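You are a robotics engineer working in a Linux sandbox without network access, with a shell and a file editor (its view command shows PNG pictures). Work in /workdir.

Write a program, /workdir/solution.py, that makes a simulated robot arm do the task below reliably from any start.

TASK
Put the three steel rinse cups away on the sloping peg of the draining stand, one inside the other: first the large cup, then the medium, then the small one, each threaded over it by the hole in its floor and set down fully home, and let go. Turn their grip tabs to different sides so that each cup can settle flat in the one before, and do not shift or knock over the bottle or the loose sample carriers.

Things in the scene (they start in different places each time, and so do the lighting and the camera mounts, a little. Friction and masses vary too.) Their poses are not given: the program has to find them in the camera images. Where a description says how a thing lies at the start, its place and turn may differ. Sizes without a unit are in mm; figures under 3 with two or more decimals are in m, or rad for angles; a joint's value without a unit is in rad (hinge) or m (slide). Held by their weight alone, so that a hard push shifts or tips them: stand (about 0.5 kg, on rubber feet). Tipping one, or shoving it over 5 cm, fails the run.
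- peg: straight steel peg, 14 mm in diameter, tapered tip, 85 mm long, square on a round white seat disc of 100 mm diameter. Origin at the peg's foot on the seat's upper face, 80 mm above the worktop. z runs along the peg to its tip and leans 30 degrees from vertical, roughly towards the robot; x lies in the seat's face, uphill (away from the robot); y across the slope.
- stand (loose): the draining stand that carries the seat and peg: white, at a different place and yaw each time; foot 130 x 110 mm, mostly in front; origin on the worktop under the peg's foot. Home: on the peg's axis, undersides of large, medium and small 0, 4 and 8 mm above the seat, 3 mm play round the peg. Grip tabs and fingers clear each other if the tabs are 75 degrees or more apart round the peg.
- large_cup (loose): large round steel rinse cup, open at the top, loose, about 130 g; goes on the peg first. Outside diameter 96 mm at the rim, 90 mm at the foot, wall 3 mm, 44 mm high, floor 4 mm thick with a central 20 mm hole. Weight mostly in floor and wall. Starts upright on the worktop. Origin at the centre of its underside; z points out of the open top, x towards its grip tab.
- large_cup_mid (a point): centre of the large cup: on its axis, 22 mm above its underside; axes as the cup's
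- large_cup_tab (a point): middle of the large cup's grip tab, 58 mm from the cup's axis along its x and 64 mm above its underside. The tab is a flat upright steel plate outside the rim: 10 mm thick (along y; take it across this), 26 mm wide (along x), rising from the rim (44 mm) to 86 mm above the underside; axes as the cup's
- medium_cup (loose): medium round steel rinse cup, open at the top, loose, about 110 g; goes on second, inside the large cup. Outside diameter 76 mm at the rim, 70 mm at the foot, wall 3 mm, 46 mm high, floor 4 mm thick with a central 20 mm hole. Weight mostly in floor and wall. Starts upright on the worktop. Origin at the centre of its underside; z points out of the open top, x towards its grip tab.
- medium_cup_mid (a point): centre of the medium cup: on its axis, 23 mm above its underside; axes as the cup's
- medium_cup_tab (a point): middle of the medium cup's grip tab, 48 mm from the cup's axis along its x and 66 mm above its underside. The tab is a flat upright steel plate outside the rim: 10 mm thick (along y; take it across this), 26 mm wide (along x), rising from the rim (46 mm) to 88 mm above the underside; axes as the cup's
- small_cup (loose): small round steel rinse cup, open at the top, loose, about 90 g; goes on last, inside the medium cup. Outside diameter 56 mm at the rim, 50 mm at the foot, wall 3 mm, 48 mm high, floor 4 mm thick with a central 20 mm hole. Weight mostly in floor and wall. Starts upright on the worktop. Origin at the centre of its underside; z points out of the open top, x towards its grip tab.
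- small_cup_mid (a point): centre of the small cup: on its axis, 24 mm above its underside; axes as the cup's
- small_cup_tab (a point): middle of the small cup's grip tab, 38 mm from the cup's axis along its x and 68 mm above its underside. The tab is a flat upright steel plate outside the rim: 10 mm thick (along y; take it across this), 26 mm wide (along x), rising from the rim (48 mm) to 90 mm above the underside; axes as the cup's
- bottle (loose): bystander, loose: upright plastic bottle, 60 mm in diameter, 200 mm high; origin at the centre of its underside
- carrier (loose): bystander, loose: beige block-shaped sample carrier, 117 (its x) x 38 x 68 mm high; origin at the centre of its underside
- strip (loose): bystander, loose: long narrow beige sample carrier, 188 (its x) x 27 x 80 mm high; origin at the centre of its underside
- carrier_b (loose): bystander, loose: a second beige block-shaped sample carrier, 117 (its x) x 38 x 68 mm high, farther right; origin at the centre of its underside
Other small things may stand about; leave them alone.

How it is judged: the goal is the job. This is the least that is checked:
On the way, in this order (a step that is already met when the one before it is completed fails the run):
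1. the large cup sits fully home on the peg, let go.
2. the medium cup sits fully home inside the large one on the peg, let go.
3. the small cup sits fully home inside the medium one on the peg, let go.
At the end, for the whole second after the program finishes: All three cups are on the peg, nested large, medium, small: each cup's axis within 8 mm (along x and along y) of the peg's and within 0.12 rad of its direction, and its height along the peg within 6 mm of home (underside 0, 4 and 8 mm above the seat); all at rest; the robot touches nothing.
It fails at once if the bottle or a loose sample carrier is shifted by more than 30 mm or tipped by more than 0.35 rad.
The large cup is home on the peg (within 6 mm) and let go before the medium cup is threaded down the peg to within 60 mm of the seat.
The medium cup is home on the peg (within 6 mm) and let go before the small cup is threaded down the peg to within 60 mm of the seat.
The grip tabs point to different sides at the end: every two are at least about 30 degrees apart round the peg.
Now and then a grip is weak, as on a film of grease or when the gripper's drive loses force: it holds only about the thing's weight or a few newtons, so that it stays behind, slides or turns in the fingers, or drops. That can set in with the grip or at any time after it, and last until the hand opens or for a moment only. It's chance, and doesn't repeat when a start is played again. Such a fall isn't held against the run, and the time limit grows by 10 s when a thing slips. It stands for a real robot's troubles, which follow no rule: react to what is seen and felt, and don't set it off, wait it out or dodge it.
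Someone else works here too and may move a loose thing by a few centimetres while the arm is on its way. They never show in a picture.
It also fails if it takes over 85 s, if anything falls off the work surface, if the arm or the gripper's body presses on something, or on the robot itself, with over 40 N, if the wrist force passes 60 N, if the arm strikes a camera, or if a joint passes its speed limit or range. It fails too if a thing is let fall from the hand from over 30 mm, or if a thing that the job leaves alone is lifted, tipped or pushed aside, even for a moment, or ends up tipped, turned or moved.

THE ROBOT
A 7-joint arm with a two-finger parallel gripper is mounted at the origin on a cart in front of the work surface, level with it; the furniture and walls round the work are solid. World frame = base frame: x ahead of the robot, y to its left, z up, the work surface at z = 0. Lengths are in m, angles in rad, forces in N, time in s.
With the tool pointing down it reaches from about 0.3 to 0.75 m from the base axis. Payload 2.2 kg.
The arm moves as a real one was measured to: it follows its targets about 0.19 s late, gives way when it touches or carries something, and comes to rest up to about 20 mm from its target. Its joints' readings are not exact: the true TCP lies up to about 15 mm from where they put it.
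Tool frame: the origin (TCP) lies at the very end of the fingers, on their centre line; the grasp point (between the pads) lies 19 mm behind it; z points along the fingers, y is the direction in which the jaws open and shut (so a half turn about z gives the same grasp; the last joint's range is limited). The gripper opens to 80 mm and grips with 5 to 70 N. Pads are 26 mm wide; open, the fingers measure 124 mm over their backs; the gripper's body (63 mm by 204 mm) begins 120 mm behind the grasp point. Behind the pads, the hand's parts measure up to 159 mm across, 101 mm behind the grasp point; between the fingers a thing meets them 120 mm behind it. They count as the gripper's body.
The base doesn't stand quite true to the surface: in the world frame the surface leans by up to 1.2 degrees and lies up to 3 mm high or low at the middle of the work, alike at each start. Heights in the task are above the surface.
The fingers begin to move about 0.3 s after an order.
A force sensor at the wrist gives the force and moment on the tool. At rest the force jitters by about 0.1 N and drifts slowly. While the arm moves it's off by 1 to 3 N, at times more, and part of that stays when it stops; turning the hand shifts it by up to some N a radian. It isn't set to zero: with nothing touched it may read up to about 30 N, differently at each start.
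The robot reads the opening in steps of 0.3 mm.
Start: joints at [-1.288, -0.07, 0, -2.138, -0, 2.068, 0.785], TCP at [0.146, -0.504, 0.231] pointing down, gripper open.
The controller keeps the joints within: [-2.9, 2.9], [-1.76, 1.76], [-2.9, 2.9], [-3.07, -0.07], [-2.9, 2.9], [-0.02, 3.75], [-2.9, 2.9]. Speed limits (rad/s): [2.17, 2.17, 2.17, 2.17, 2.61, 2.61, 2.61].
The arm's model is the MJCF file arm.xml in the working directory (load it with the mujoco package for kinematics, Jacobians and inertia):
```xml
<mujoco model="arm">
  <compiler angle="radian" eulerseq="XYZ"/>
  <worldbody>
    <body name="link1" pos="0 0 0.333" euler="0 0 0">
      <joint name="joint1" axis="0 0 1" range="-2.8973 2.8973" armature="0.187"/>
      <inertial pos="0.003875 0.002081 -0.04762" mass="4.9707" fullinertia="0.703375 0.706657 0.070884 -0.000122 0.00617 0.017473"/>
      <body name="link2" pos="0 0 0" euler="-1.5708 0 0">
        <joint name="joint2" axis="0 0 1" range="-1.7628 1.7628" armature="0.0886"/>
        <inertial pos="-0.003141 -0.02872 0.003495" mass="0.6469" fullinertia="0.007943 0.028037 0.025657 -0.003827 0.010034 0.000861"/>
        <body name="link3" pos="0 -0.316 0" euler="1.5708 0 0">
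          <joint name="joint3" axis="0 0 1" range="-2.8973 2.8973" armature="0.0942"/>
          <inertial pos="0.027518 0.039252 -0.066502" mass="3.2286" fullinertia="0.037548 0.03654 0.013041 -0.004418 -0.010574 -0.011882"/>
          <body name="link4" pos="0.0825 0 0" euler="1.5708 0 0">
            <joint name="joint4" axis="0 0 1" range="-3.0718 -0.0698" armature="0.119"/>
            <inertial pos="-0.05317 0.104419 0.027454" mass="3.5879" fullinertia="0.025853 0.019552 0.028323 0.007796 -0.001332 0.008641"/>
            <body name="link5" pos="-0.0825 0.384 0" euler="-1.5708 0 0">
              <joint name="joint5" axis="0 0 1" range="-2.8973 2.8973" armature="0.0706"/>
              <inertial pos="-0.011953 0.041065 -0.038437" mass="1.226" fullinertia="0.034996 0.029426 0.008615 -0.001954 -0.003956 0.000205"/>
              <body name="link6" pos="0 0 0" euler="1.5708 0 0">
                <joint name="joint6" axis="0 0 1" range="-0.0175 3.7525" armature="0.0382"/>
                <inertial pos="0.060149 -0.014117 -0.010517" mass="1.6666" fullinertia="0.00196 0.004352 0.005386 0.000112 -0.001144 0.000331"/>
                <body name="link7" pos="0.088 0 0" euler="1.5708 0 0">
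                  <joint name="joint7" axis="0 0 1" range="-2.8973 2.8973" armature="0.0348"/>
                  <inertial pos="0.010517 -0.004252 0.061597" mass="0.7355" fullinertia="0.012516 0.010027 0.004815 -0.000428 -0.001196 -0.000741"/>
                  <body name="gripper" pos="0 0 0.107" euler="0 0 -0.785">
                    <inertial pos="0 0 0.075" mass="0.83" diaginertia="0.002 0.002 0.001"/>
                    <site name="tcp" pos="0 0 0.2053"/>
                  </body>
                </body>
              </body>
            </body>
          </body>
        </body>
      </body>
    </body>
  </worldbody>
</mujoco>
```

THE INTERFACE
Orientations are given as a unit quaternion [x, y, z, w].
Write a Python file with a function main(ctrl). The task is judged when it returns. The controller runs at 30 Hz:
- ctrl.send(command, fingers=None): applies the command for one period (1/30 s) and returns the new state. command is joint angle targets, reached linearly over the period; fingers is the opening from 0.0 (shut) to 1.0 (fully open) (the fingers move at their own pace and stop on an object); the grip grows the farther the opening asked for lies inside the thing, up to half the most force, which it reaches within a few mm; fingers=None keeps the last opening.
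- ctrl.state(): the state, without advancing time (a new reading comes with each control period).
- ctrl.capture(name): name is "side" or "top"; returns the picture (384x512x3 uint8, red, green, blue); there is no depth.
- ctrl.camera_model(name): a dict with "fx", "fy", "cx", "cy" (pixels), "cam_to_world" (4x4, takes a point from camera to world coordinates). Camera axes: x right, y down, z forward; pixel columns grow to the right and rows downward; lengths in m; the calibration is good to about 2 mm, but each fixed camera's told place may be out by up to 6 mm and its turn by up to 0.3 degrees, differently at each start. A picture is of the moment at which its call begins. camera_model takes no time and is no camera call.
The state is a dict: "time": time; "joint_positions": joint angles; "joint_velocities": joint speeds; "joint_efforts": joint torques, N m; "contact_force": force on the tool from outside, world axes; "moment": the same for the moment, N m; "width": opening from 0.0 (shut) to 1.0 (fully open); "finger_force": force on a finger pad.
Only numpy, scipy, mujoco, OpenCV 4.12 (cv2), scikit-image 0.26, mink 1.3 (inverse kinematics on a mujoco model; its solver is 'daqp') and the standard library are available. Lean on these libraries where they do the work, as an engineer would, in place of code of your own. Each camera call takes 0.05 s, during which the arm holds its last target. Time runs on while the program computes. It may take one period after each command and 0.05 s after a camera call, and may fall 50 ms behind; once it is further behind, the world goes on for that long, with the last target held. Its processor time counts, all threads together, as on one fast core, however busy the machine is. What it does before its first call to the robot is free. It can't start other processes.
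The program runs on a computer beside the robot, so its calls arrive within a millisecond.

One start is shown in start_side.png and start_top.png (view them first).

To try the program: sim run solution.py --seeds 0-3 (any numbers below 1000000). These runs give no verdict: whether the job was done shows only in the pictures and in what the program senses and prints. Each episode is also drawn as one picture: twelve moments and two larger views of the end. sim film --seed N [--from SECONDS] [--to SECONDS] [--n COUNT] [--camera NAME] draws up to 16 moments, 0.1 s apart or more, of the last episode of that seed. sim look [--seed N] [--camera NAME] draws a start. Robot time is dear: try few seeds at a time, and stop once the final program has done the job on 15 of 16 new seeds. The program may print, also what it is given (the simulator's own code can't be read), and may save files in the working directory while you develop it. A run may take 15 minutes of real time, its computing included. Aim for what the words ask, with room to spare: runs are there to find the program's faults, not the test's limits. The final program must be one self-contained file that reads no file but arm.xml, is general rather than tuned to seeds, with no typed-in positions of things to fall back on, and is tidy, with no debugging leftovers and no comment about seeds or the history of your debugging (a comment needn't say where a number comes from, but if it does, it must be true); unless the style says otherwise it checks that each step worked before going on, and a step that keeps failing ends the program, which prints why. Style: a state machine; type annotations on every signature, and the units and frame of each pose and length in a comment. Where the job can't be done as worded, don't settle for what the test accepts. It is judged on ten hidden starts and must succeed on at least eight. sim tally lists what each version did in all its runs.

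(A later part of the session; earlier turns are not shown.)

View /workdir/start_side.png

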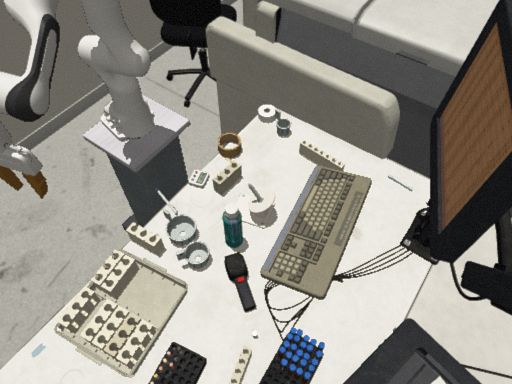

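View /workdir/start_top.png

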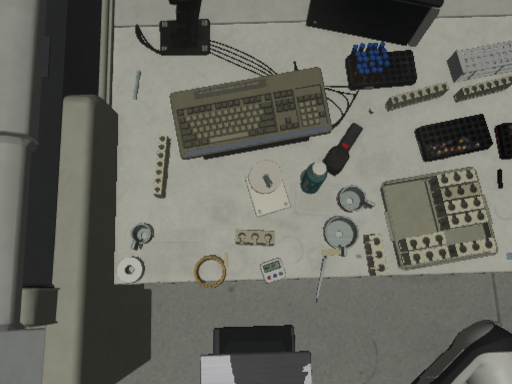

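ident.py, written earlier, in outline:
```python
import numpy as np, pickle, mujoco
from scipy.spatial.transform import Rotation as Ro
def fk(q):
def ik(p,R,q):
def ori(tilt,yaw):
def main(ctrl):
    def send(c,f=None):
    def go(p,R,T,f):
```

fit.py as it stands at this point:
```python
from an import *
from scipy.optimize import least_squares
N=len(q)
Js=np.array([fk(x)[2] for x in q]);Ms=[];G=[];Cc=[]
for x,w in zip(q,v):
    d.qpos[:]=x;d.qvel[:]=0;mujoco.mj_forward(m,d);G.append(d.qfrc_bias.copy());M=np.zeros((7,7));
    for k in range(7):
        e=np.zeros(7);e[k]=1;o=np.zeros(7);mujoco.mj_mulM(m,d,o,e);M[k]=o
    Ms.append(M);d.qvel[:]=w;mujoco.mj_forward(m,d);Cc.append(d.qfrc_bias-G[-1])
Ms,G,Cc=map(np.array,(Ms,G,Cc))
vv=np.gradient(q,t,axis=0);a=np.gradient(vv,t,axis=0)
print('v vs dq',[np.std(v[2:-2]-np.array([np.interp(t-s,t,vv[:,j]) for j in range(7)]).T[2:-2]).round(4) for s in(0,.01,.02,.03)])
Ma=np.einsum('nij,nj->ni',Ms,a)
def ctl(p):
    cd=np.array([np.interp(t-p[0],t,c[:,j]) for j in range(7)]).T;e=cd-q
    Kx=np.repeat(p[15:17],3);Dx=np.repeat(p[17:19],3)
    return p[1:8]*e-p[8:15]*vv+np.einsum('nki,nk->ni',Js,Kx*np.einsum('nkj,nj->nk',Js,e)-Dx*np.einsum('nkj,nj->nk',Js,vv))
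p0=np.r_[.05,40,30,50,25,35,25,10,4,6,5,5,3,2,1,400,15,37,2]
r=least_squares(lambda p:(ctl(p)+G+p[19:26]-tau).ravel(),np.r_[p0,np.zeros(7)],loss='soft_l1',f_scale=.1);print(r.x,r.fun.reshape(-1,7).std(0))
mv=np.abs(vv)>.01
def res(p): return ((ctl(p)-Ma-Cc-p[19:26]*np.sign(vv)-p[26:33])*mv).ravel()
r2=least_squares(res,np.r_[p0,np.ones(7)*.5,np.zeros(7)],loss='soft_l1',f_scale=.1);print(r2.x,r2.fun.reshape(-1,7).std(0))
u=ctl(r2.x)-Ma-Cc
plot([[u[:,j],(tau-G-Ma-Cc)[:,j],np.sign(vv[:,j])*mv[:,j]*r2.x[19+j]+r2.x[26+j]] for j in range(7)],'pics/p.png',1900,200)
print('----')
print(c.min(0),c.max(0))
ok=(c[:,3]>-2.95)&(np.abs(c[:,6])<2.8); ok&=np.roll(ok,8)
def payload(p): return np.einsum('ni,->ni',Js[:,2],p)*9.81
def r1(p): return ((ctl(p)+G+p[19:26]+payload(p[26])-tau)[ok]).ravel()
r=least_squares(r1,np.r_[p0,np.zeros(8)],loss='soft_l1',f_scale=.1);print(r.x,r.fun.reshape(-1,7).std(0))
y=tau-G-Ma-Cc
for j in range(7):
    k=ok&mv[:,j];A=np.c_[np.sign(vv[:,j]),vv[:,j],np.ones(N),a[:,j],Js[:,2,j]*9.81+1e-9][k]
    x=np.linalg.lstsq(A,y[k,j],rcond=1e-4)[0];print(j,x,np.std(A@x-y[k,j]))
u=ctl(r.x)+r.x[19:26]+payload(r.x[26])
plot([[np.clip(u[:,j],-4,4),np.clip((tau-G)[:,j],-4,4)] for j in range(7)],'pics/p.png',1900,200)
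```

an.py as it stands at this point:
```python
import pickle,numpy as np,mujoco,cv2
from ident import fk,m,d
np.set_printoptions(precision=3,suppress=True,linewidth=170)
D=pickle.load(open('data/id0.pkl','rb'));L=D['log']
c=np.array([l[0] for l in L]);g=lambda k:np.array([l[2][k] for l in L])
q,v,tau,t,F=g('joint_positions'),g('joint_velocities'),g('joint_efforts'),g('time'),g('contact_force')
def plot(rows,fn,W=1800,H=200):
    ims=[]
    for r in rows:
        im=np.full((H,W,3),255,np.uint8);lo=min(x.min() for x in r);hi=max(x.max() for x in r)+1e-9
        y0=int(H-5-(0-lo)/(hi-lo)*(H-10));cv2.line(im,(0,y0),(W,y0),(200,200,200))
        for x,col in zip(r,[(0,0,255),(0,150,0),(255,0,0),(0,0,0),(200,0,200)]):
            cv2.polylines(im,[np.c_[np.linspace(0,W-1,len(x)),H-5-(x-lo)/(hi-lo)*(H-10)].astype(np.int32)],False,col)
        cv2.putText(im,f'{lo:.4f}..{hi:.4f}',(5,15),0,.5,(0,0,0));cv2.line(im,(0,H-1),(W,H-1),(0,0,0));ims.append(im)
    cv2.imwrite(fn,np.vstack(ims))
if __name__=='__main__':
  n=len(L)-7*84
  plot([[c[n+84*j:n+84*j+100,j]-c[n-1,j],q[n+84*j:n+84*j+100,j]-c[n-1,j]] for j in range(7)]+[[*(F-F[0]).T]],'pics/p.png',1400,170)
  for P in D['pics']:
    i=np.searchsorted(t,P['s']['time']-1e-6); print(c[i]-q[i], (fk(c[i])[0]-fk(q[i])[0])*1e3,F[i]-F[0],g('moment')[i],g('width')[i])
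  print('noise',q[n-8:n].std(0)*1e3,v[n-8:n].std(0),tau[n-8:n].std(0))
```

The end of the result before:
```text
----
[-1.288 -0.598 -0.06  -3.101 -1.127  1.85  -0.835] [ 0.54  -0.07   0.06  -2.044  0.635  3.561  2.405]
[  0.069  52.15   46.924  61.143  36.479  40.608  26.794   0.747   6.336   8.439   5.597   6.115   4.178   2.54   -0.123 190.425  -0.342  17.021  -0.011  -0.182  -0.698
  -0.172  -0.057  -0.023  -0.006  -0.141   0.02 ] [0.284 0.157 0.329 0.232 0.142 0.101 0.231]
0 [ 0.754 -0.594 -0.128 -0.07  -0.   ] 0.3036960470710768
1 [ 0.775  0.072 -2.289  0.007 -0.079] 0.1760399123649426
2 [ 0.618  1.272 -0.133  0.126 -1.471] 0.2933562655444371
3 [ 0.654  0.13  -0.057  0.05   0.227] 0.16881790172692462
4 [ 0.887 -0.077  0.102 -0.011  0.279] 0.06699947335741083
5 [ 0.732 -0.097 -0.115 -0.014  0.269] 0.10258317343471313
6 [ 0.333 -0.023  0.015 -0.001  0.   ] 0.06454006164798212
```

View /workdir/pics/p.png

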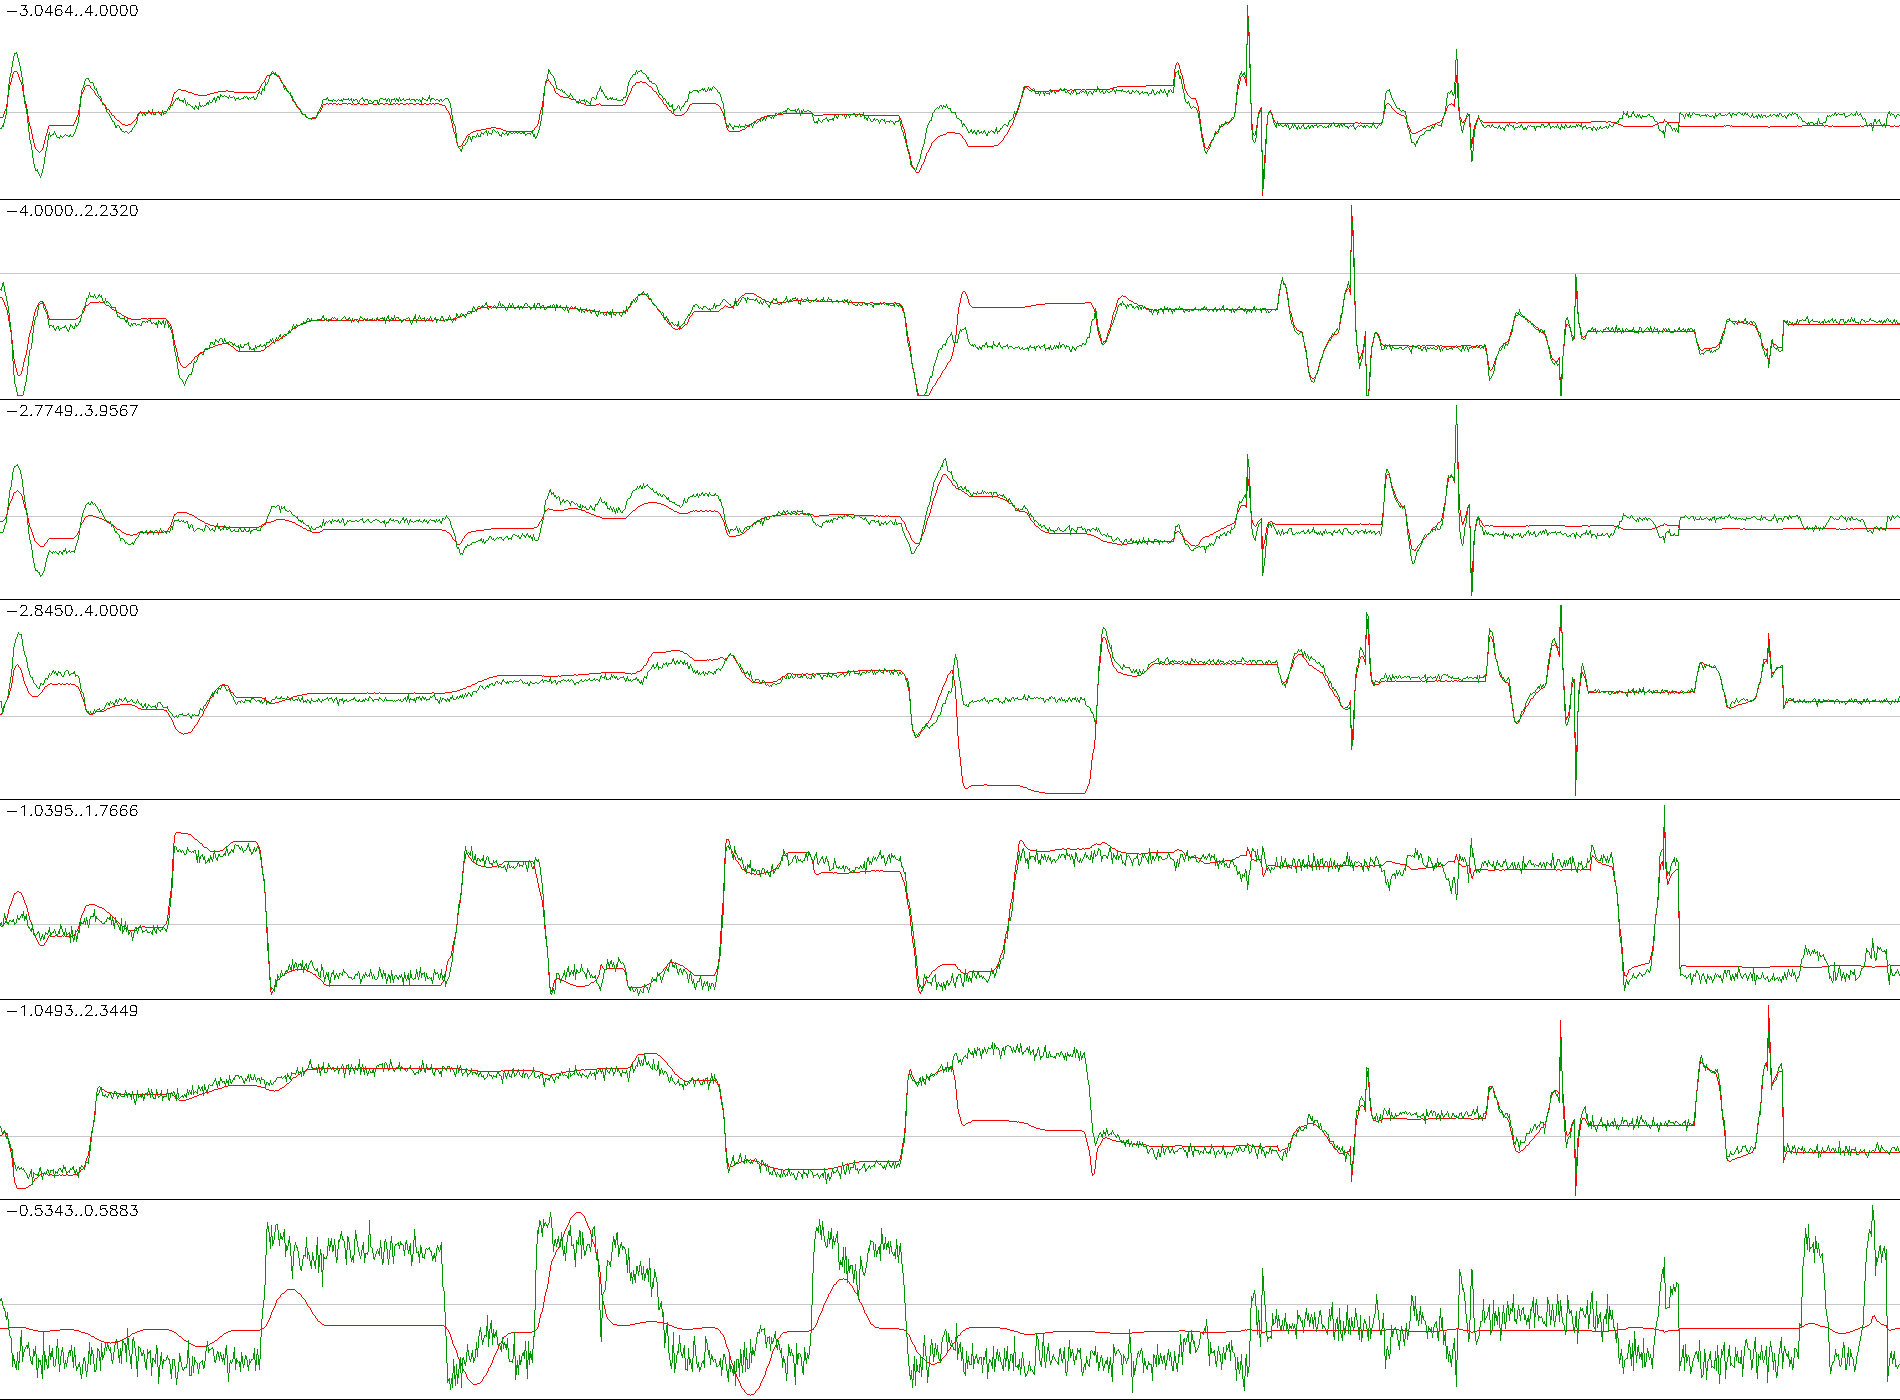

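```bash
cd /workdir; cat > fit2.py <<'E'
exec(open('fit.py').read().split('def ctl')[0])
Z=np.array([fk(x)[1][:,2] for x in q])
cv=np.abs(np.gradient(c,t,axis=0))
ok=(c[:,3]>-2.95)&(cv.max(1)<1.2)
for k in range(1,20): ok&=np.roll(ok,1)
print(ok.mean(), np.abs(v).max(0))
def ctl(p,s=None):
    cd=np.array([np.interp(t-p[0],t,c[:,j]) for j in range(7)]).T;e=cd-q
    J=Js.copy();J[:,:3]+=np.cross(Js[:,3:],-p[27]*Z[:,:,None],axis=1)
    Kx=np.repeat(p[15:17],3);Dx=np.repeat(p[17:19],3)
    return p[1:8]*e-p[8:15]*v+np.einsum('nki,nk->ni',J,Kx*np.einsum('nkj,nj->nk',J,e)-Dx*np.einsum('nkj,nj->nk',J,v))
p0=np.r_[.05,40,30,50,25,35,25,10,4,6,5,5,3,2,1,400,15,37,2,np.zeros(8),.1]
def payload(p): return Js[:,2]*p*9.81
def r1(p): return ((ctl(p)+G+p[19:26]+payload(p[26])-tau)[ok]).ravel()
r=least_squares(r1,p0,loss='soft_l1',f_scale=.1);print(r.x,r.fun.reshape(-1,7).std(0))
u=ctl(r.x)-Ma-Cc
for j in range(7):
    k=ok&(np.abs(v[:,j])>.01);A=np.c_[np.sign(vv[:,j]),vv[:,j],np.ones(N),a[:,j]][k]
    x=np.linalg.lstsq(A,u[k,j],rcond=1e-4)[0];print(j,x,np.std(A@x-u[k,j]))
u2=ctl(r.x)+r.x[19:26]+payload(r.x[26])
plot([[np.clip(u2[:,j],-4,4)*ok,np.clip((tau-G)[:,j],-4,4)*ok,np.clip(u[:,j],-4,4)*ok] for j in range(7)],'pics/p.png',1900,200)
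E
python fit2.py
```

View /workdir/pics/p.png

```text
v vs dq [np.float64(0.0017), np.float64(0.0059), np.float64(0.0111), np.float64(0.0164)]
0.7721932114882507 [0.645 0.522 0.379 0.779 1.155 1.337 2.072]
[  0.077  36.711  31.543  57.697  22.566  35.397  25.701   9.933   4.444   6.686   6.698   4.587   3.192   2.241   1.097 406.469  14.066  37.818   1.762  -0.03   -0.408
  -0.067  -0.358  -0.013  -0.074  -0.01    0.02    0.197] [0.142 0.088 0.158 0.098 0.061 0.063 0.066]
0 [ 0.743 -0.681 -0.056 -0.106] 0.18042946383410574
1 [ 0.804 -0.359 -1.461 -0.003] 0.1278452987292979
2 [ 0.677  0.92  -0.006  0.072] 0.2773869173797881
3 [0.726 0.018 1.398 0.019] 0.17459850244729347
4 [ 0.88  -0.013  0.137 -0.033] 0.04625961229570852
5 [ 0.733 -0.271  0.362 -0.018] 0.1657810992019929
6 [ 0.32   0.007  0.003 -0.01 ] 0.03049238465065635
```

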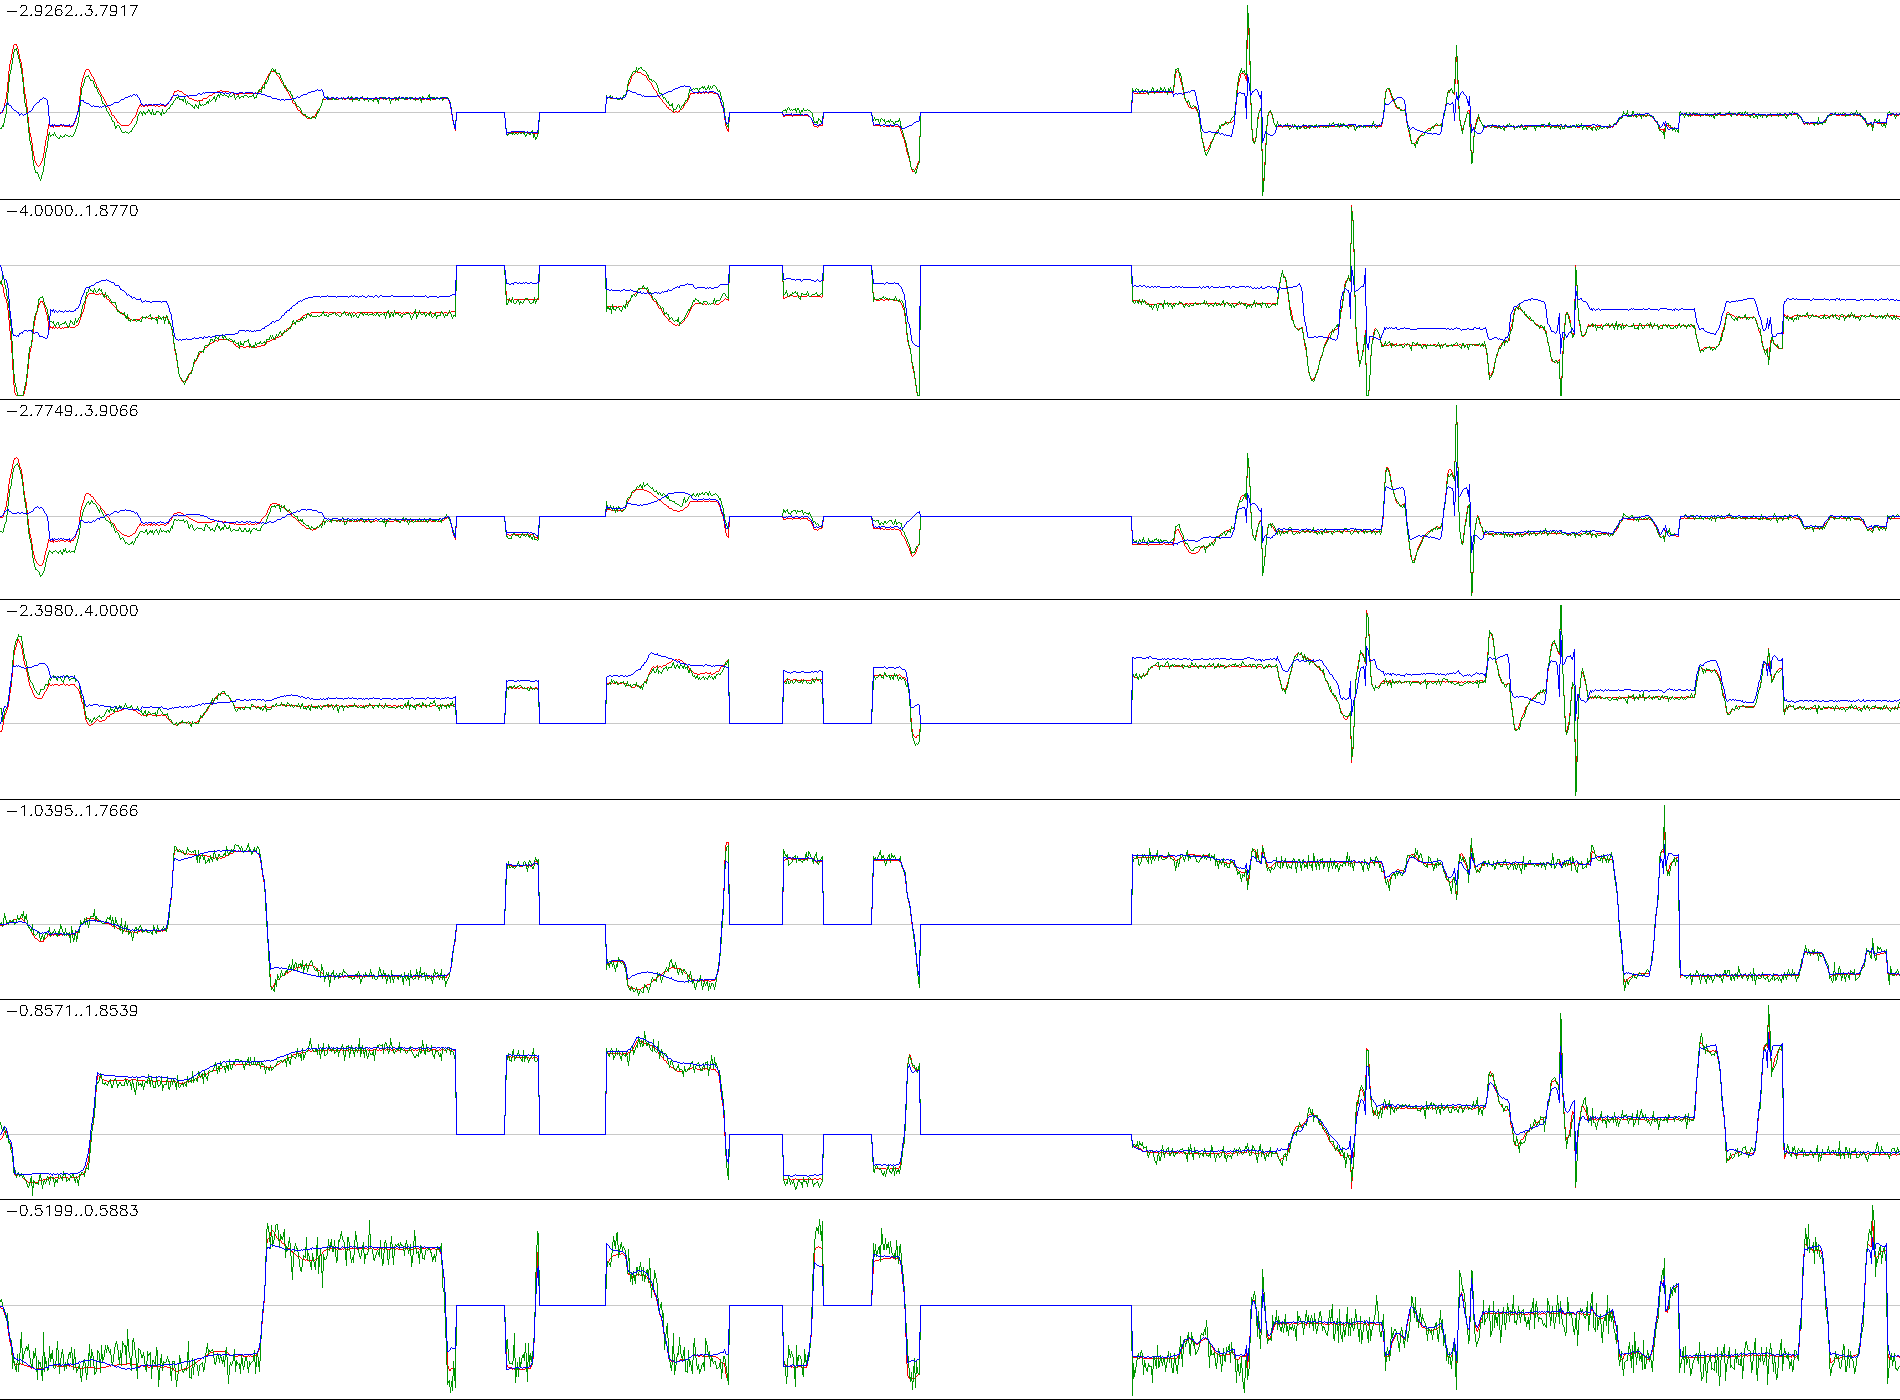

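```bash
cd /workdir; mkdir -p src; cat > src/a_head.py <<'E'
"""Nest three steel rinse cups on the sloping peg of a draining stand.

Units are m, rad, N and s. A pose is a 4x4 matrix from the thing's own frame to the world (robot
base) frame, unless its comment names another frame. Pixels are (column, row).

Things are found by fitting the outlines of their known shapes to both pictures. The same fits
calibrate the cameras, the worktop and the joint readings against each other while the job runs.
A state machine (class Job) picks up, inspects, threads and checks one cup after the other.
"""
from __future__ import annotations

import enum
import itertools
from dataclasses import dataclass, field
from typing import Any, Callable, Sequence

import cv2
import mink
import mujoco
import numpy as np
from scipy.interpolate import CubicSpline, PchipInterpolator
from scipy.spatial.transform import Rotation, Slerp

Array = np.ndarray

cv2.setNumThreads(1)

PERIOD = 1 / 30  # s, control period
CAMERAS = ("top", "side")


# --------------------------------------------------------------------------------------- geometry

def pose_of(position: Sequence[float] = (0, 0, 0), turn: Sequence[float] = (0, 0, 0)) -> Array:
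    """Pose from a position (m) and a rotation vector (rad), both in the parent frame."""
    pose = np.eye(4)
    pose[:3, :3] = cv2.Rodrigues(np.array(turn, float))[0]
    pose[:3, 3] = position
    return pose


def shifted(pose: Array, offset: Sequence[float]) -> Array:
    """The pose moved by an offset (m, world frame)."""
    return pose_of(offset) @ pose


def apply(pose: Array, points: Array) -> Array:
    """Points (m) taken from the pose's own frame to its parent frame."""
    return points @ pose[:3, :3].T + pose[:3, 3]


def difference(start: Array, end: Array) -> Array:
    """Translation (m) and rotation vector (rad) from one pose to another, in the first's frame."""
    step = np.linalg.inv(start) @ end
    return np.r_[step[:3, 3], Rotation.from_matrix(step[:3, :3]).as_rotvec()]


def heading(pose: Array) -> float:
    """Direction (rad) of the pose's x axis about the parent's z axis."""
    return float(np.arctan2(pose[1, 0], pose[0, 0]))


def grid(reach: Sequence[float], step: float) -> Array:
    """Points (m) filling a box that reaches so far (m) to either side along each axis."""
    axes = [step * np.arange(-round(r / step), round(r / step) + 1) for r in reach]
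    return np.stack(np.meshgrid(*axes, indexing="ij"), -1).reshape(-1, 3)


def ring(radius: float, height: float, count: int = 32) -> Array:
    """Corners (m) of a circle about the z axis."""
    angle = np.linspace(0, 2 * np.pi, count, endpoint=False)
    return np.c_[radius * np.cos(angle), radius * np.sin(angle), np.full(count, height)]


def box(low: Sequence[float], high: Sequence[float]) -> Array:
    """Corners (m) of an axis-aligned box."""
    return np.array(list(itertools.product(*zip(low, high))), float)

E
cat > ff.py <<'E'
exec(open('src/a_head.py').read())
import pickle
from ident import fk
from scipy.optimize import least_squares
np.set_printoptions(precision=2,suppress=True,linewidth=170)
D=pickle.load(open('data/id0.pkl','rb'))
def proj(M,P,corr=np.zeros(6)):
    c=apply(np.linalg.inv(M['cam_to_world']@pose_of(corr[:3],corr[3:])),P);return np.c_[M['fx']*c[:,0]/c[:,2]+M['cx'],M['fy']*c[:,1]/c[:,2]+M['cy']]
def tool(q):
    p,R,_=fk(q);T=np.eye(4);T[:3,:3]=R;T[:3,3]=p;return T
S=np.array([0,.02,.04,.06,.08,.1])
def finger(sh,sg,w):
    hw=sh[6]+(sh[7]-sh[6])*np.minimum(S/.1,1)
    return np.array([[a*h,sg*(w*.04+b),-s] for s,t,h in zip(S,sh[:6],hw) for a in(-1,1) for b in(sh[8],t)])
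sh0=np.array([.002,.014,.024,.032,.038,.042,.008,.013,0])
use={'top':[2,3,4,7,10,11,12],'side':[1,2,3,4,5,6,7,9,10,11,12]}
def orange(im):
    f=im.astype(np.float32);wb=np.median(f[150:300,150:350].reshape(-1,3),0);f=f/wb
    return f[...,0]-f[...,2]
def edges(sh,n,i,shift):
    P=D['pics'][i];T=tool(P['s']['joint_positions']);M=D[n+'_m'];out=[]
    H=[]
    for sg in(-1,1):
        V=finger(sh,sg,P['s']['width']);u=proj(M,apply(T,V))+shift;h=cv2.convexHull(u.astype(np.float32),returnPoints=False)[:,0];H.append((V,u,h))
    for k,(V,u,h) in enumerate(H):
        for a,b in zip(h,np.roll(h,-1)):
            L=np.linalg.norm(u[a]-u[b]);
            for f in (np.arange(int(L+.5))+.5)/max(int(L+.5),1):
                p=u[a]*(1-f)+u[b]*f
                if (V[a]*(1-f)+V[b]*f)[2]<-.085: continue
                if cv2.pointPolygonTest(H[1-k][1][H[1-k][2]].astype(np.float32),tuple(p),True)>-1.5: continue
                t=(u[b]-u[a])/L;out.append((k,a,b,f,t[1],-t[0],*p))
    return np.array(out)
keys=[(n,i) for n in use for i in use[n]]
x=np.r_[sh0,np.zeros(2*len(keys))]
for it in range(7):
    obs=[]
    for k,(n,i) in enumerate(keys):
        E=edges(x[:9],n,i,x[9+2*k:11+2*k]);O=orange(D['pics'][i][n]);r=[5,4,3,2,2,1.5,1.5][it];s=np.arange(-r,r+.01,.1)
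        pp=(E[:,None,6:8]+s[None,:,None]*E[:,None,4:6]);sm=lambda z:cv2.remap(O,z.astype(np.float32),None,cv2.INTER_CUBIC)
        g=sm(pp-.7*E[:,None,4:6])-sm(pp+.7*E[:,None,4:6]);j=g.argmax(1);obs.append((E,pp[np.arange(len(E)),j],g.max(1)>.06))
    def res(x):
        R=[(x[:9]-sh0)*100]
        for k,(n,i) in enumerate(keys):
            E,tg,ok=obs[k];P=D['pics'][i];T=tool(P['s']['joint_positions'])
            U=np.array([proj(D[n+'_m'],apply(T,finger(x[:9],sg,P['s']['width']))) for sg in(-1,1)])+x[9+2*k:11+2*k]
            I=E[:,:3].astype(int);p=U[I[:,0],I[:,1]]*(1-E[:,3:4])+U[I[:,0],I[:,2]]*E[:,3:4]
            R.append(((p-tg)*E[:,4:6]).sum(1)*ok)
        return np.concatenate(R)
    r=least_squares(res,x,loss='soft_l1',f_scale=.4,x_scale=np.r_[np.ones(9)*.003,np.ones(len(x)-9)],max_nfev=8);x=r.x
    print(x[:9]*1e3,np.median(np.abs(r.fun)))
sft=x[9:].reshape(-1,2)
for k,s in zip(keys,sft):print(k,s)
pt=np.array([[0,0,-.04]])
def res2(y,hy):
    R=[y[:7]/.01,y[7:10]/.004,y[10:13]/.003,y[13:16]/.004,y[16:19]/.003,y[19:26]/hy]
    for (n,i),s in zip(keys,sft):
        q=D['pics'][i]['s']['joint_positions'];M=D[n+'_m']
        R.append((proj(M,apply(tool(q+y[:7]+y[19:26]*dirs[i]),pt),y[7:13] if n=='top' else y[13:19])-proj(M,apply(tool(q),pt))-s)[0]/.25)
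    return np.concatenate(R)
L=D['log'];t=np.array([l[2]['time'] for l in L]);Q=np.array([l[2]['joint_positions'] for l in L])
dirs=[]
for P in D['pics']:
    z=Q[0].copy()
    for q in Q[t<=P['s']['time']+1e-6]: z=np.clip(z,q-.003,q+.003)
    dirs.append((P['s']['joint_positions']-z)/.003)
for hy in(1e-6,.004):
    r=least_squares(res2,np.zeros(26),args=(hy,));print(r.x*1e3,r.cost);print((r.fun[26:]*.25).reshape(-1,2).T)
pickle.dump((keys,sft,x),open('data/ff.pkl','wb'))
out=[]
for k,(n,i) in enumerate(keys):
    E=edges(x[:9],n,i,sft[k]);c=E[:,6:8].mean(0).astype(int)-32
    im=cv2.resize(D['pics'][i][n][c[1]:c[1]+64,c[0]:c[0]+64],None,fx=5,fy=5,interpolation=cv2.INTER_NEAREST)
    for p in E[:,6:8]:cv2.circle(im,tuple(((p-c+.5)*5).astype(int)),1,(0,255,0),-1)
    out.append(im)
cv2.imwrite('pics/p.png',np.vstack([np.hstack(out[i:i+6]) for i in(0,6,12)])[...,::-1])
E
python ff.py
```

View /workdir/pics/p.png

```text
[ 2.81 13.15 21.91 28.51 36.03 39.46  5.52  7.26  0.36] 0.33418727470114384
[ 2.46 13.23 21.83 32.   36.84 49.49  4.57  4.94  0.19] 0.3009196699780888
[ 2.3  13.6  24.   28.83 38.   44.69  3.4   4.13  0.1 ] 0.29261187573872927
[ 2.94 13.79 22.54 32.   37.56 50.14  1.02  0.78 -0.13] 0.20052889892017733
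[ 2.76 14.43 24.   30.13 38.   45.72  0.9   0.07 -0.27] 0.198950300881867
[ 2.75 13.72 22.53 32.   38.   44.83  0.7   0.37 -0.28] 0.18283151837946998
[ 2.35 14.09 24.   29.58 38.   46.3   0.65  0.45 -0.27] 0.19832960296923674
('top', 2) [-2.91 -0.33]
('top', 3) [-1.33  0.04]
('top', 4) [-1.28  0.14]
('top', 7) [ 0.75 -0.79]
('top', 10) [0.05 0.89]
('top', 11) [-0.08  1.02]
('top', 12) [-1.24  0.08]
('side', 1) [2.61 2.35]
('side', 2) [1.78 1.24]
('side', 3) [0.42 1.28]
('side', 4) [0.48 1.26]
('side', 5) [ 3.74 14.36]
('side', 6) [-1.21  6.29]
('side', 7) [-0.46  1.02]
('side', 9) [-2.3   1.93]
('side', 10) [-0.79  0.85]
('side', 11) [-0.84  0.61]
('side', 12) [0.4  1.38]
[ 12.9  -34.06 -11.42 -39.03   5.38  16.73  -0.    -1.63   1.3   -8.92  -7.16   1.44  -7.45  -8.03 -13.92  -0.92  -1.07  -0.18   7.08   0.    -0.     0.     0.    -0.
   0.     0.  ] 1474.6039937706523
[[  0.09   0.46   0.41   0.04  -0.84  -0.47   0.33   0.23  -0.11  -0.04  -0.1   -3.08   1.34  -0.95   1.61   0.61   0.54  -0.02]
 [  0.42  -0.21  -0.3    0.87  -0.18  -0.29  -0.21   0.53   2.1    1.87   1.9  -11.21  -3.18   1.24   0.73   1.93   2.3    1.74]]
[ 20.37   0.45 -28.02 -30.85  -6.13  12.67  -0.    -1.05   6.56  -4.31  -3.8   -2.29  -3.94  -8.57  -8.2    7.39  -1.3    1.55   3.17  11.68   6.74   8.46  12.89  22.98
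  20.53   0.  ] 1203.6207531680857
[[-0.15  0.13  0.08 -0.32 -0.17 -0.54  0.97  1.03  0.56  0.55  0.5  -5.89  0.99  0.39  0.49  0.36  0.78  0.26]
 [-0.27 -0.04 -0.15  0.18  0.51  0.14 -0.32  1.03  1.68  1.26  1.27 -8.96 -2.33  0.19  1.29  1.42  1.38  1.76]]
```

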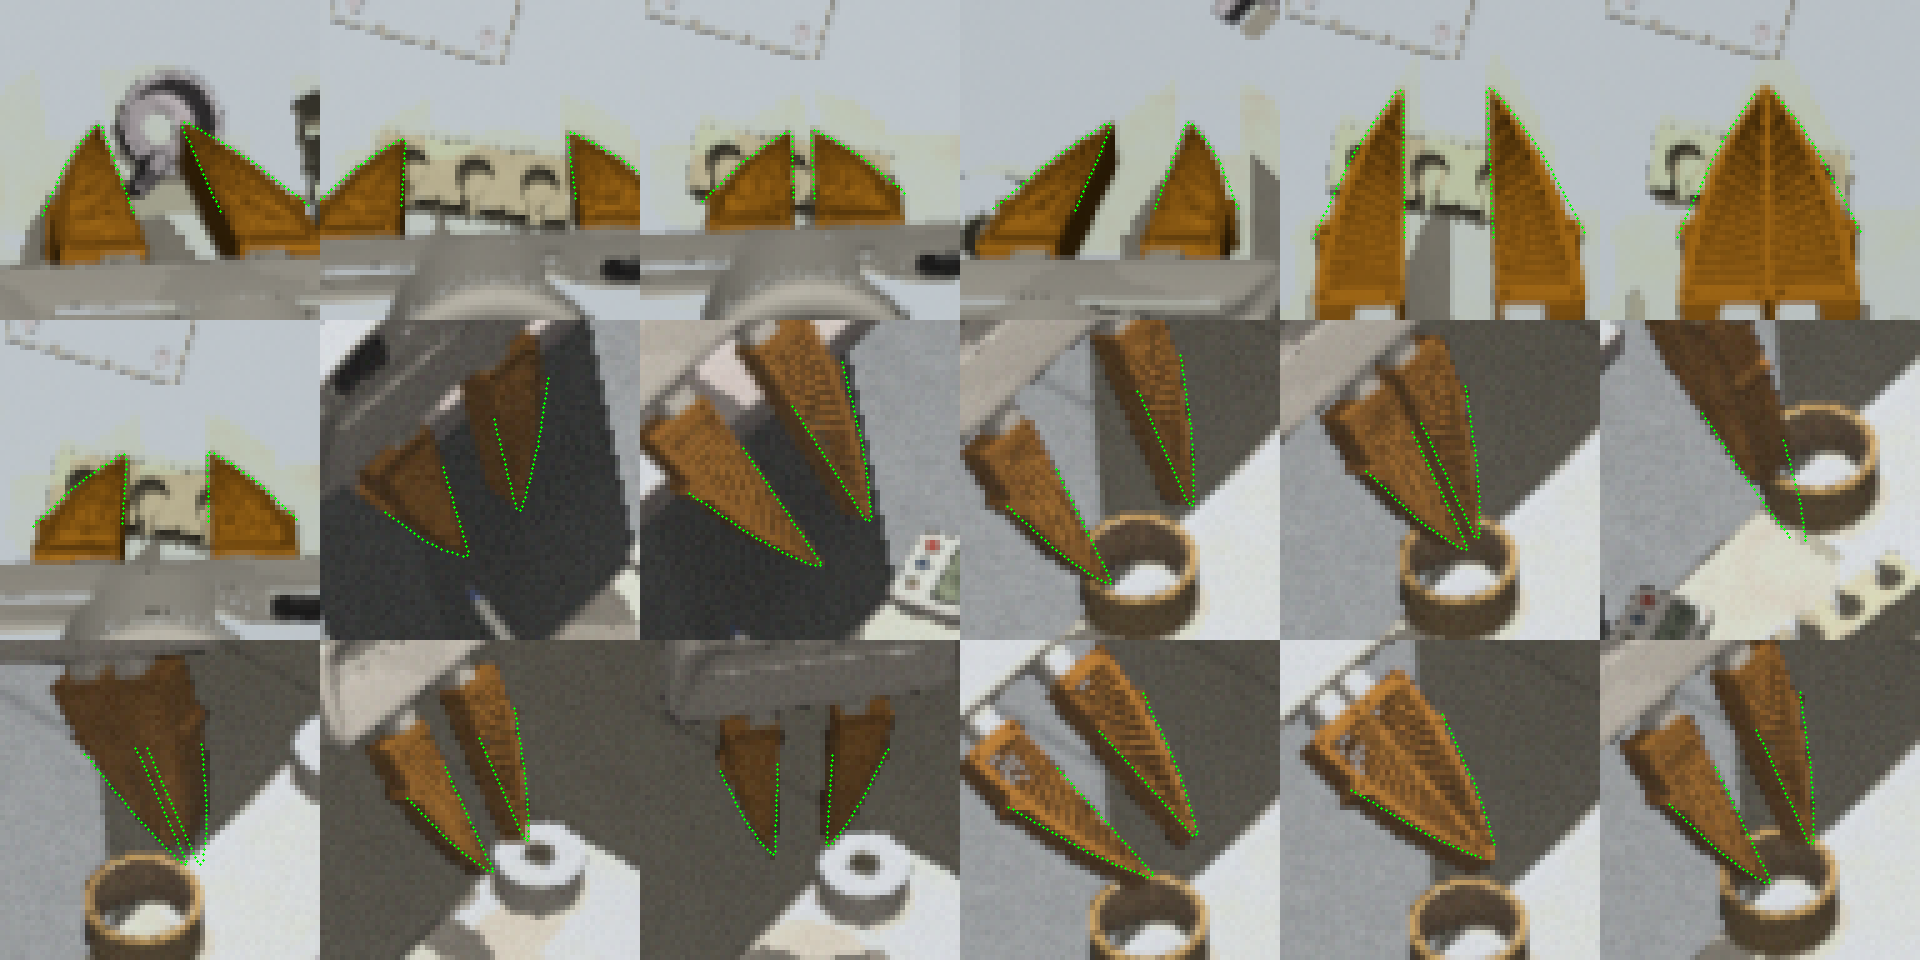

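```bash
cd /workdir; sed -i 's|    return f\[...,0\]-f\[...,2\]|    return np.clip((f[...,0]-f[...,2])/(f[...,0]+.02),0,.6)|; s/sh0=np.array(.*/sh0=np.array([.003,.014,.023,.030,.036,.040,.007,.013,0])/; s/(x\[:9\]-sh0)\*100/(x[:9]-sh0)*500/' ff.py; python ff.py
```

View /workdir/pics/p.png

```text
[ 1.34 12.82 22.14 29.09 36.02 40.52 11.36 12.1  -0.44] 0.21786249314160416
[ 2.3  13.35 22.92 29.41 37.48 47.22 11.81 11.26 -0.41] 0.20024546564426893
[ 1.95 13.32 22.51 30.   36.   44.22 11.97 11.29 -0.41] 0.19950084623180536
[ 2.15 13.31 22.89 29.37 36.   46.01 11.86 11.23 -0.42] 0.20000159036065343
[ 1.97 13.33 22.44 30.   36.   44.28 11.92 11.4  -0.39] 0.20004267996388936
[ 2.15 13.33 22.87 29.41 36.   46.01 11.94 11.24 -0.42] 0.19850034762457222
[ 2.03 13.35 22.49 30.   36.   44.29 11.95 11.37 -0.4 ] 0.19902214541773133
('top', 2) [-3.08  3.74]
('top', 3) [-1.08  4.38]
('top', 4) [-1.13  4.19]
('top', 7) [1.24 3.01]
('top', 10) [0.11 3.81]
('top', 11) [0.05 3.72]
('top', 12) [-1.08  4.27]
('side', 1) [-0.12  0.24]
('side', 2) [-0.28  0.69]
('side', 3) [-2.16  0.32]
('side', 4) [-1.91  0.32]
('side', 5) [-2.17 -0.12]
('side', 6) [-2.58  0.48]
('side', 7) [-2.61  0.84]
('side', 9) [-2.82 -0.07]
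('side', 10) [-2.24  1.81]
('side', 11) [-2.45  1.32]
('side', 12) [-2.04  0.75]
[ 1.38  3.38  1.26 -4.92 11.96 -9.42 -0.    1.17 -4.13 -2.59  1.67 -0.23 -3.25  2.63 -1.54  1.18 -1.52  0.62  5.9   0.   -0.    0.    0.   -0.   -0.    0.  ] 14.916867072519757
[[ 0.08 -0.06 -0.01 -0.08 -0.02  0.01  0.08 -0.11 -0.19  0.09 -0.16  0.37  0.24 -0.05 -0.13 -0.08  0.13 -0.07]
 [-0.19 -0.04  0.15  0.08 -0.1   0.03  0.04 -0.32 -0.35  0.18  0.18  0.56  0.12 -0.07 -0.01 -0.3   0.19 -0.16]]
[ 1.45  4.2   1.53 -4.04 12.1  -9.28 -0.    0.88 -4.15 -2.31  1.84 -0.18 -3.31  2.61 -1.72  1.39 -1.62  0.85  5.94  0.01  0.25  0.36  0.19 -0.35 -0.61  0.  ] 14.54080806683614
[[ 0.09 -0.09 -0.04 -0.06  0.01 -0.03  0.12 -0.09 -0.18  0.09 -0.16  0.31  0.19 -0.07 -0.08 -0.1   0.14 -0.03]
 [-0.2   0.    0.19  0.07 -0.08  0.05 -0.07 -0.31 -0.35  0.15  0.14  0.58  0.14 -0.04 -0.   -0.3   0.17 -0.16]]
```

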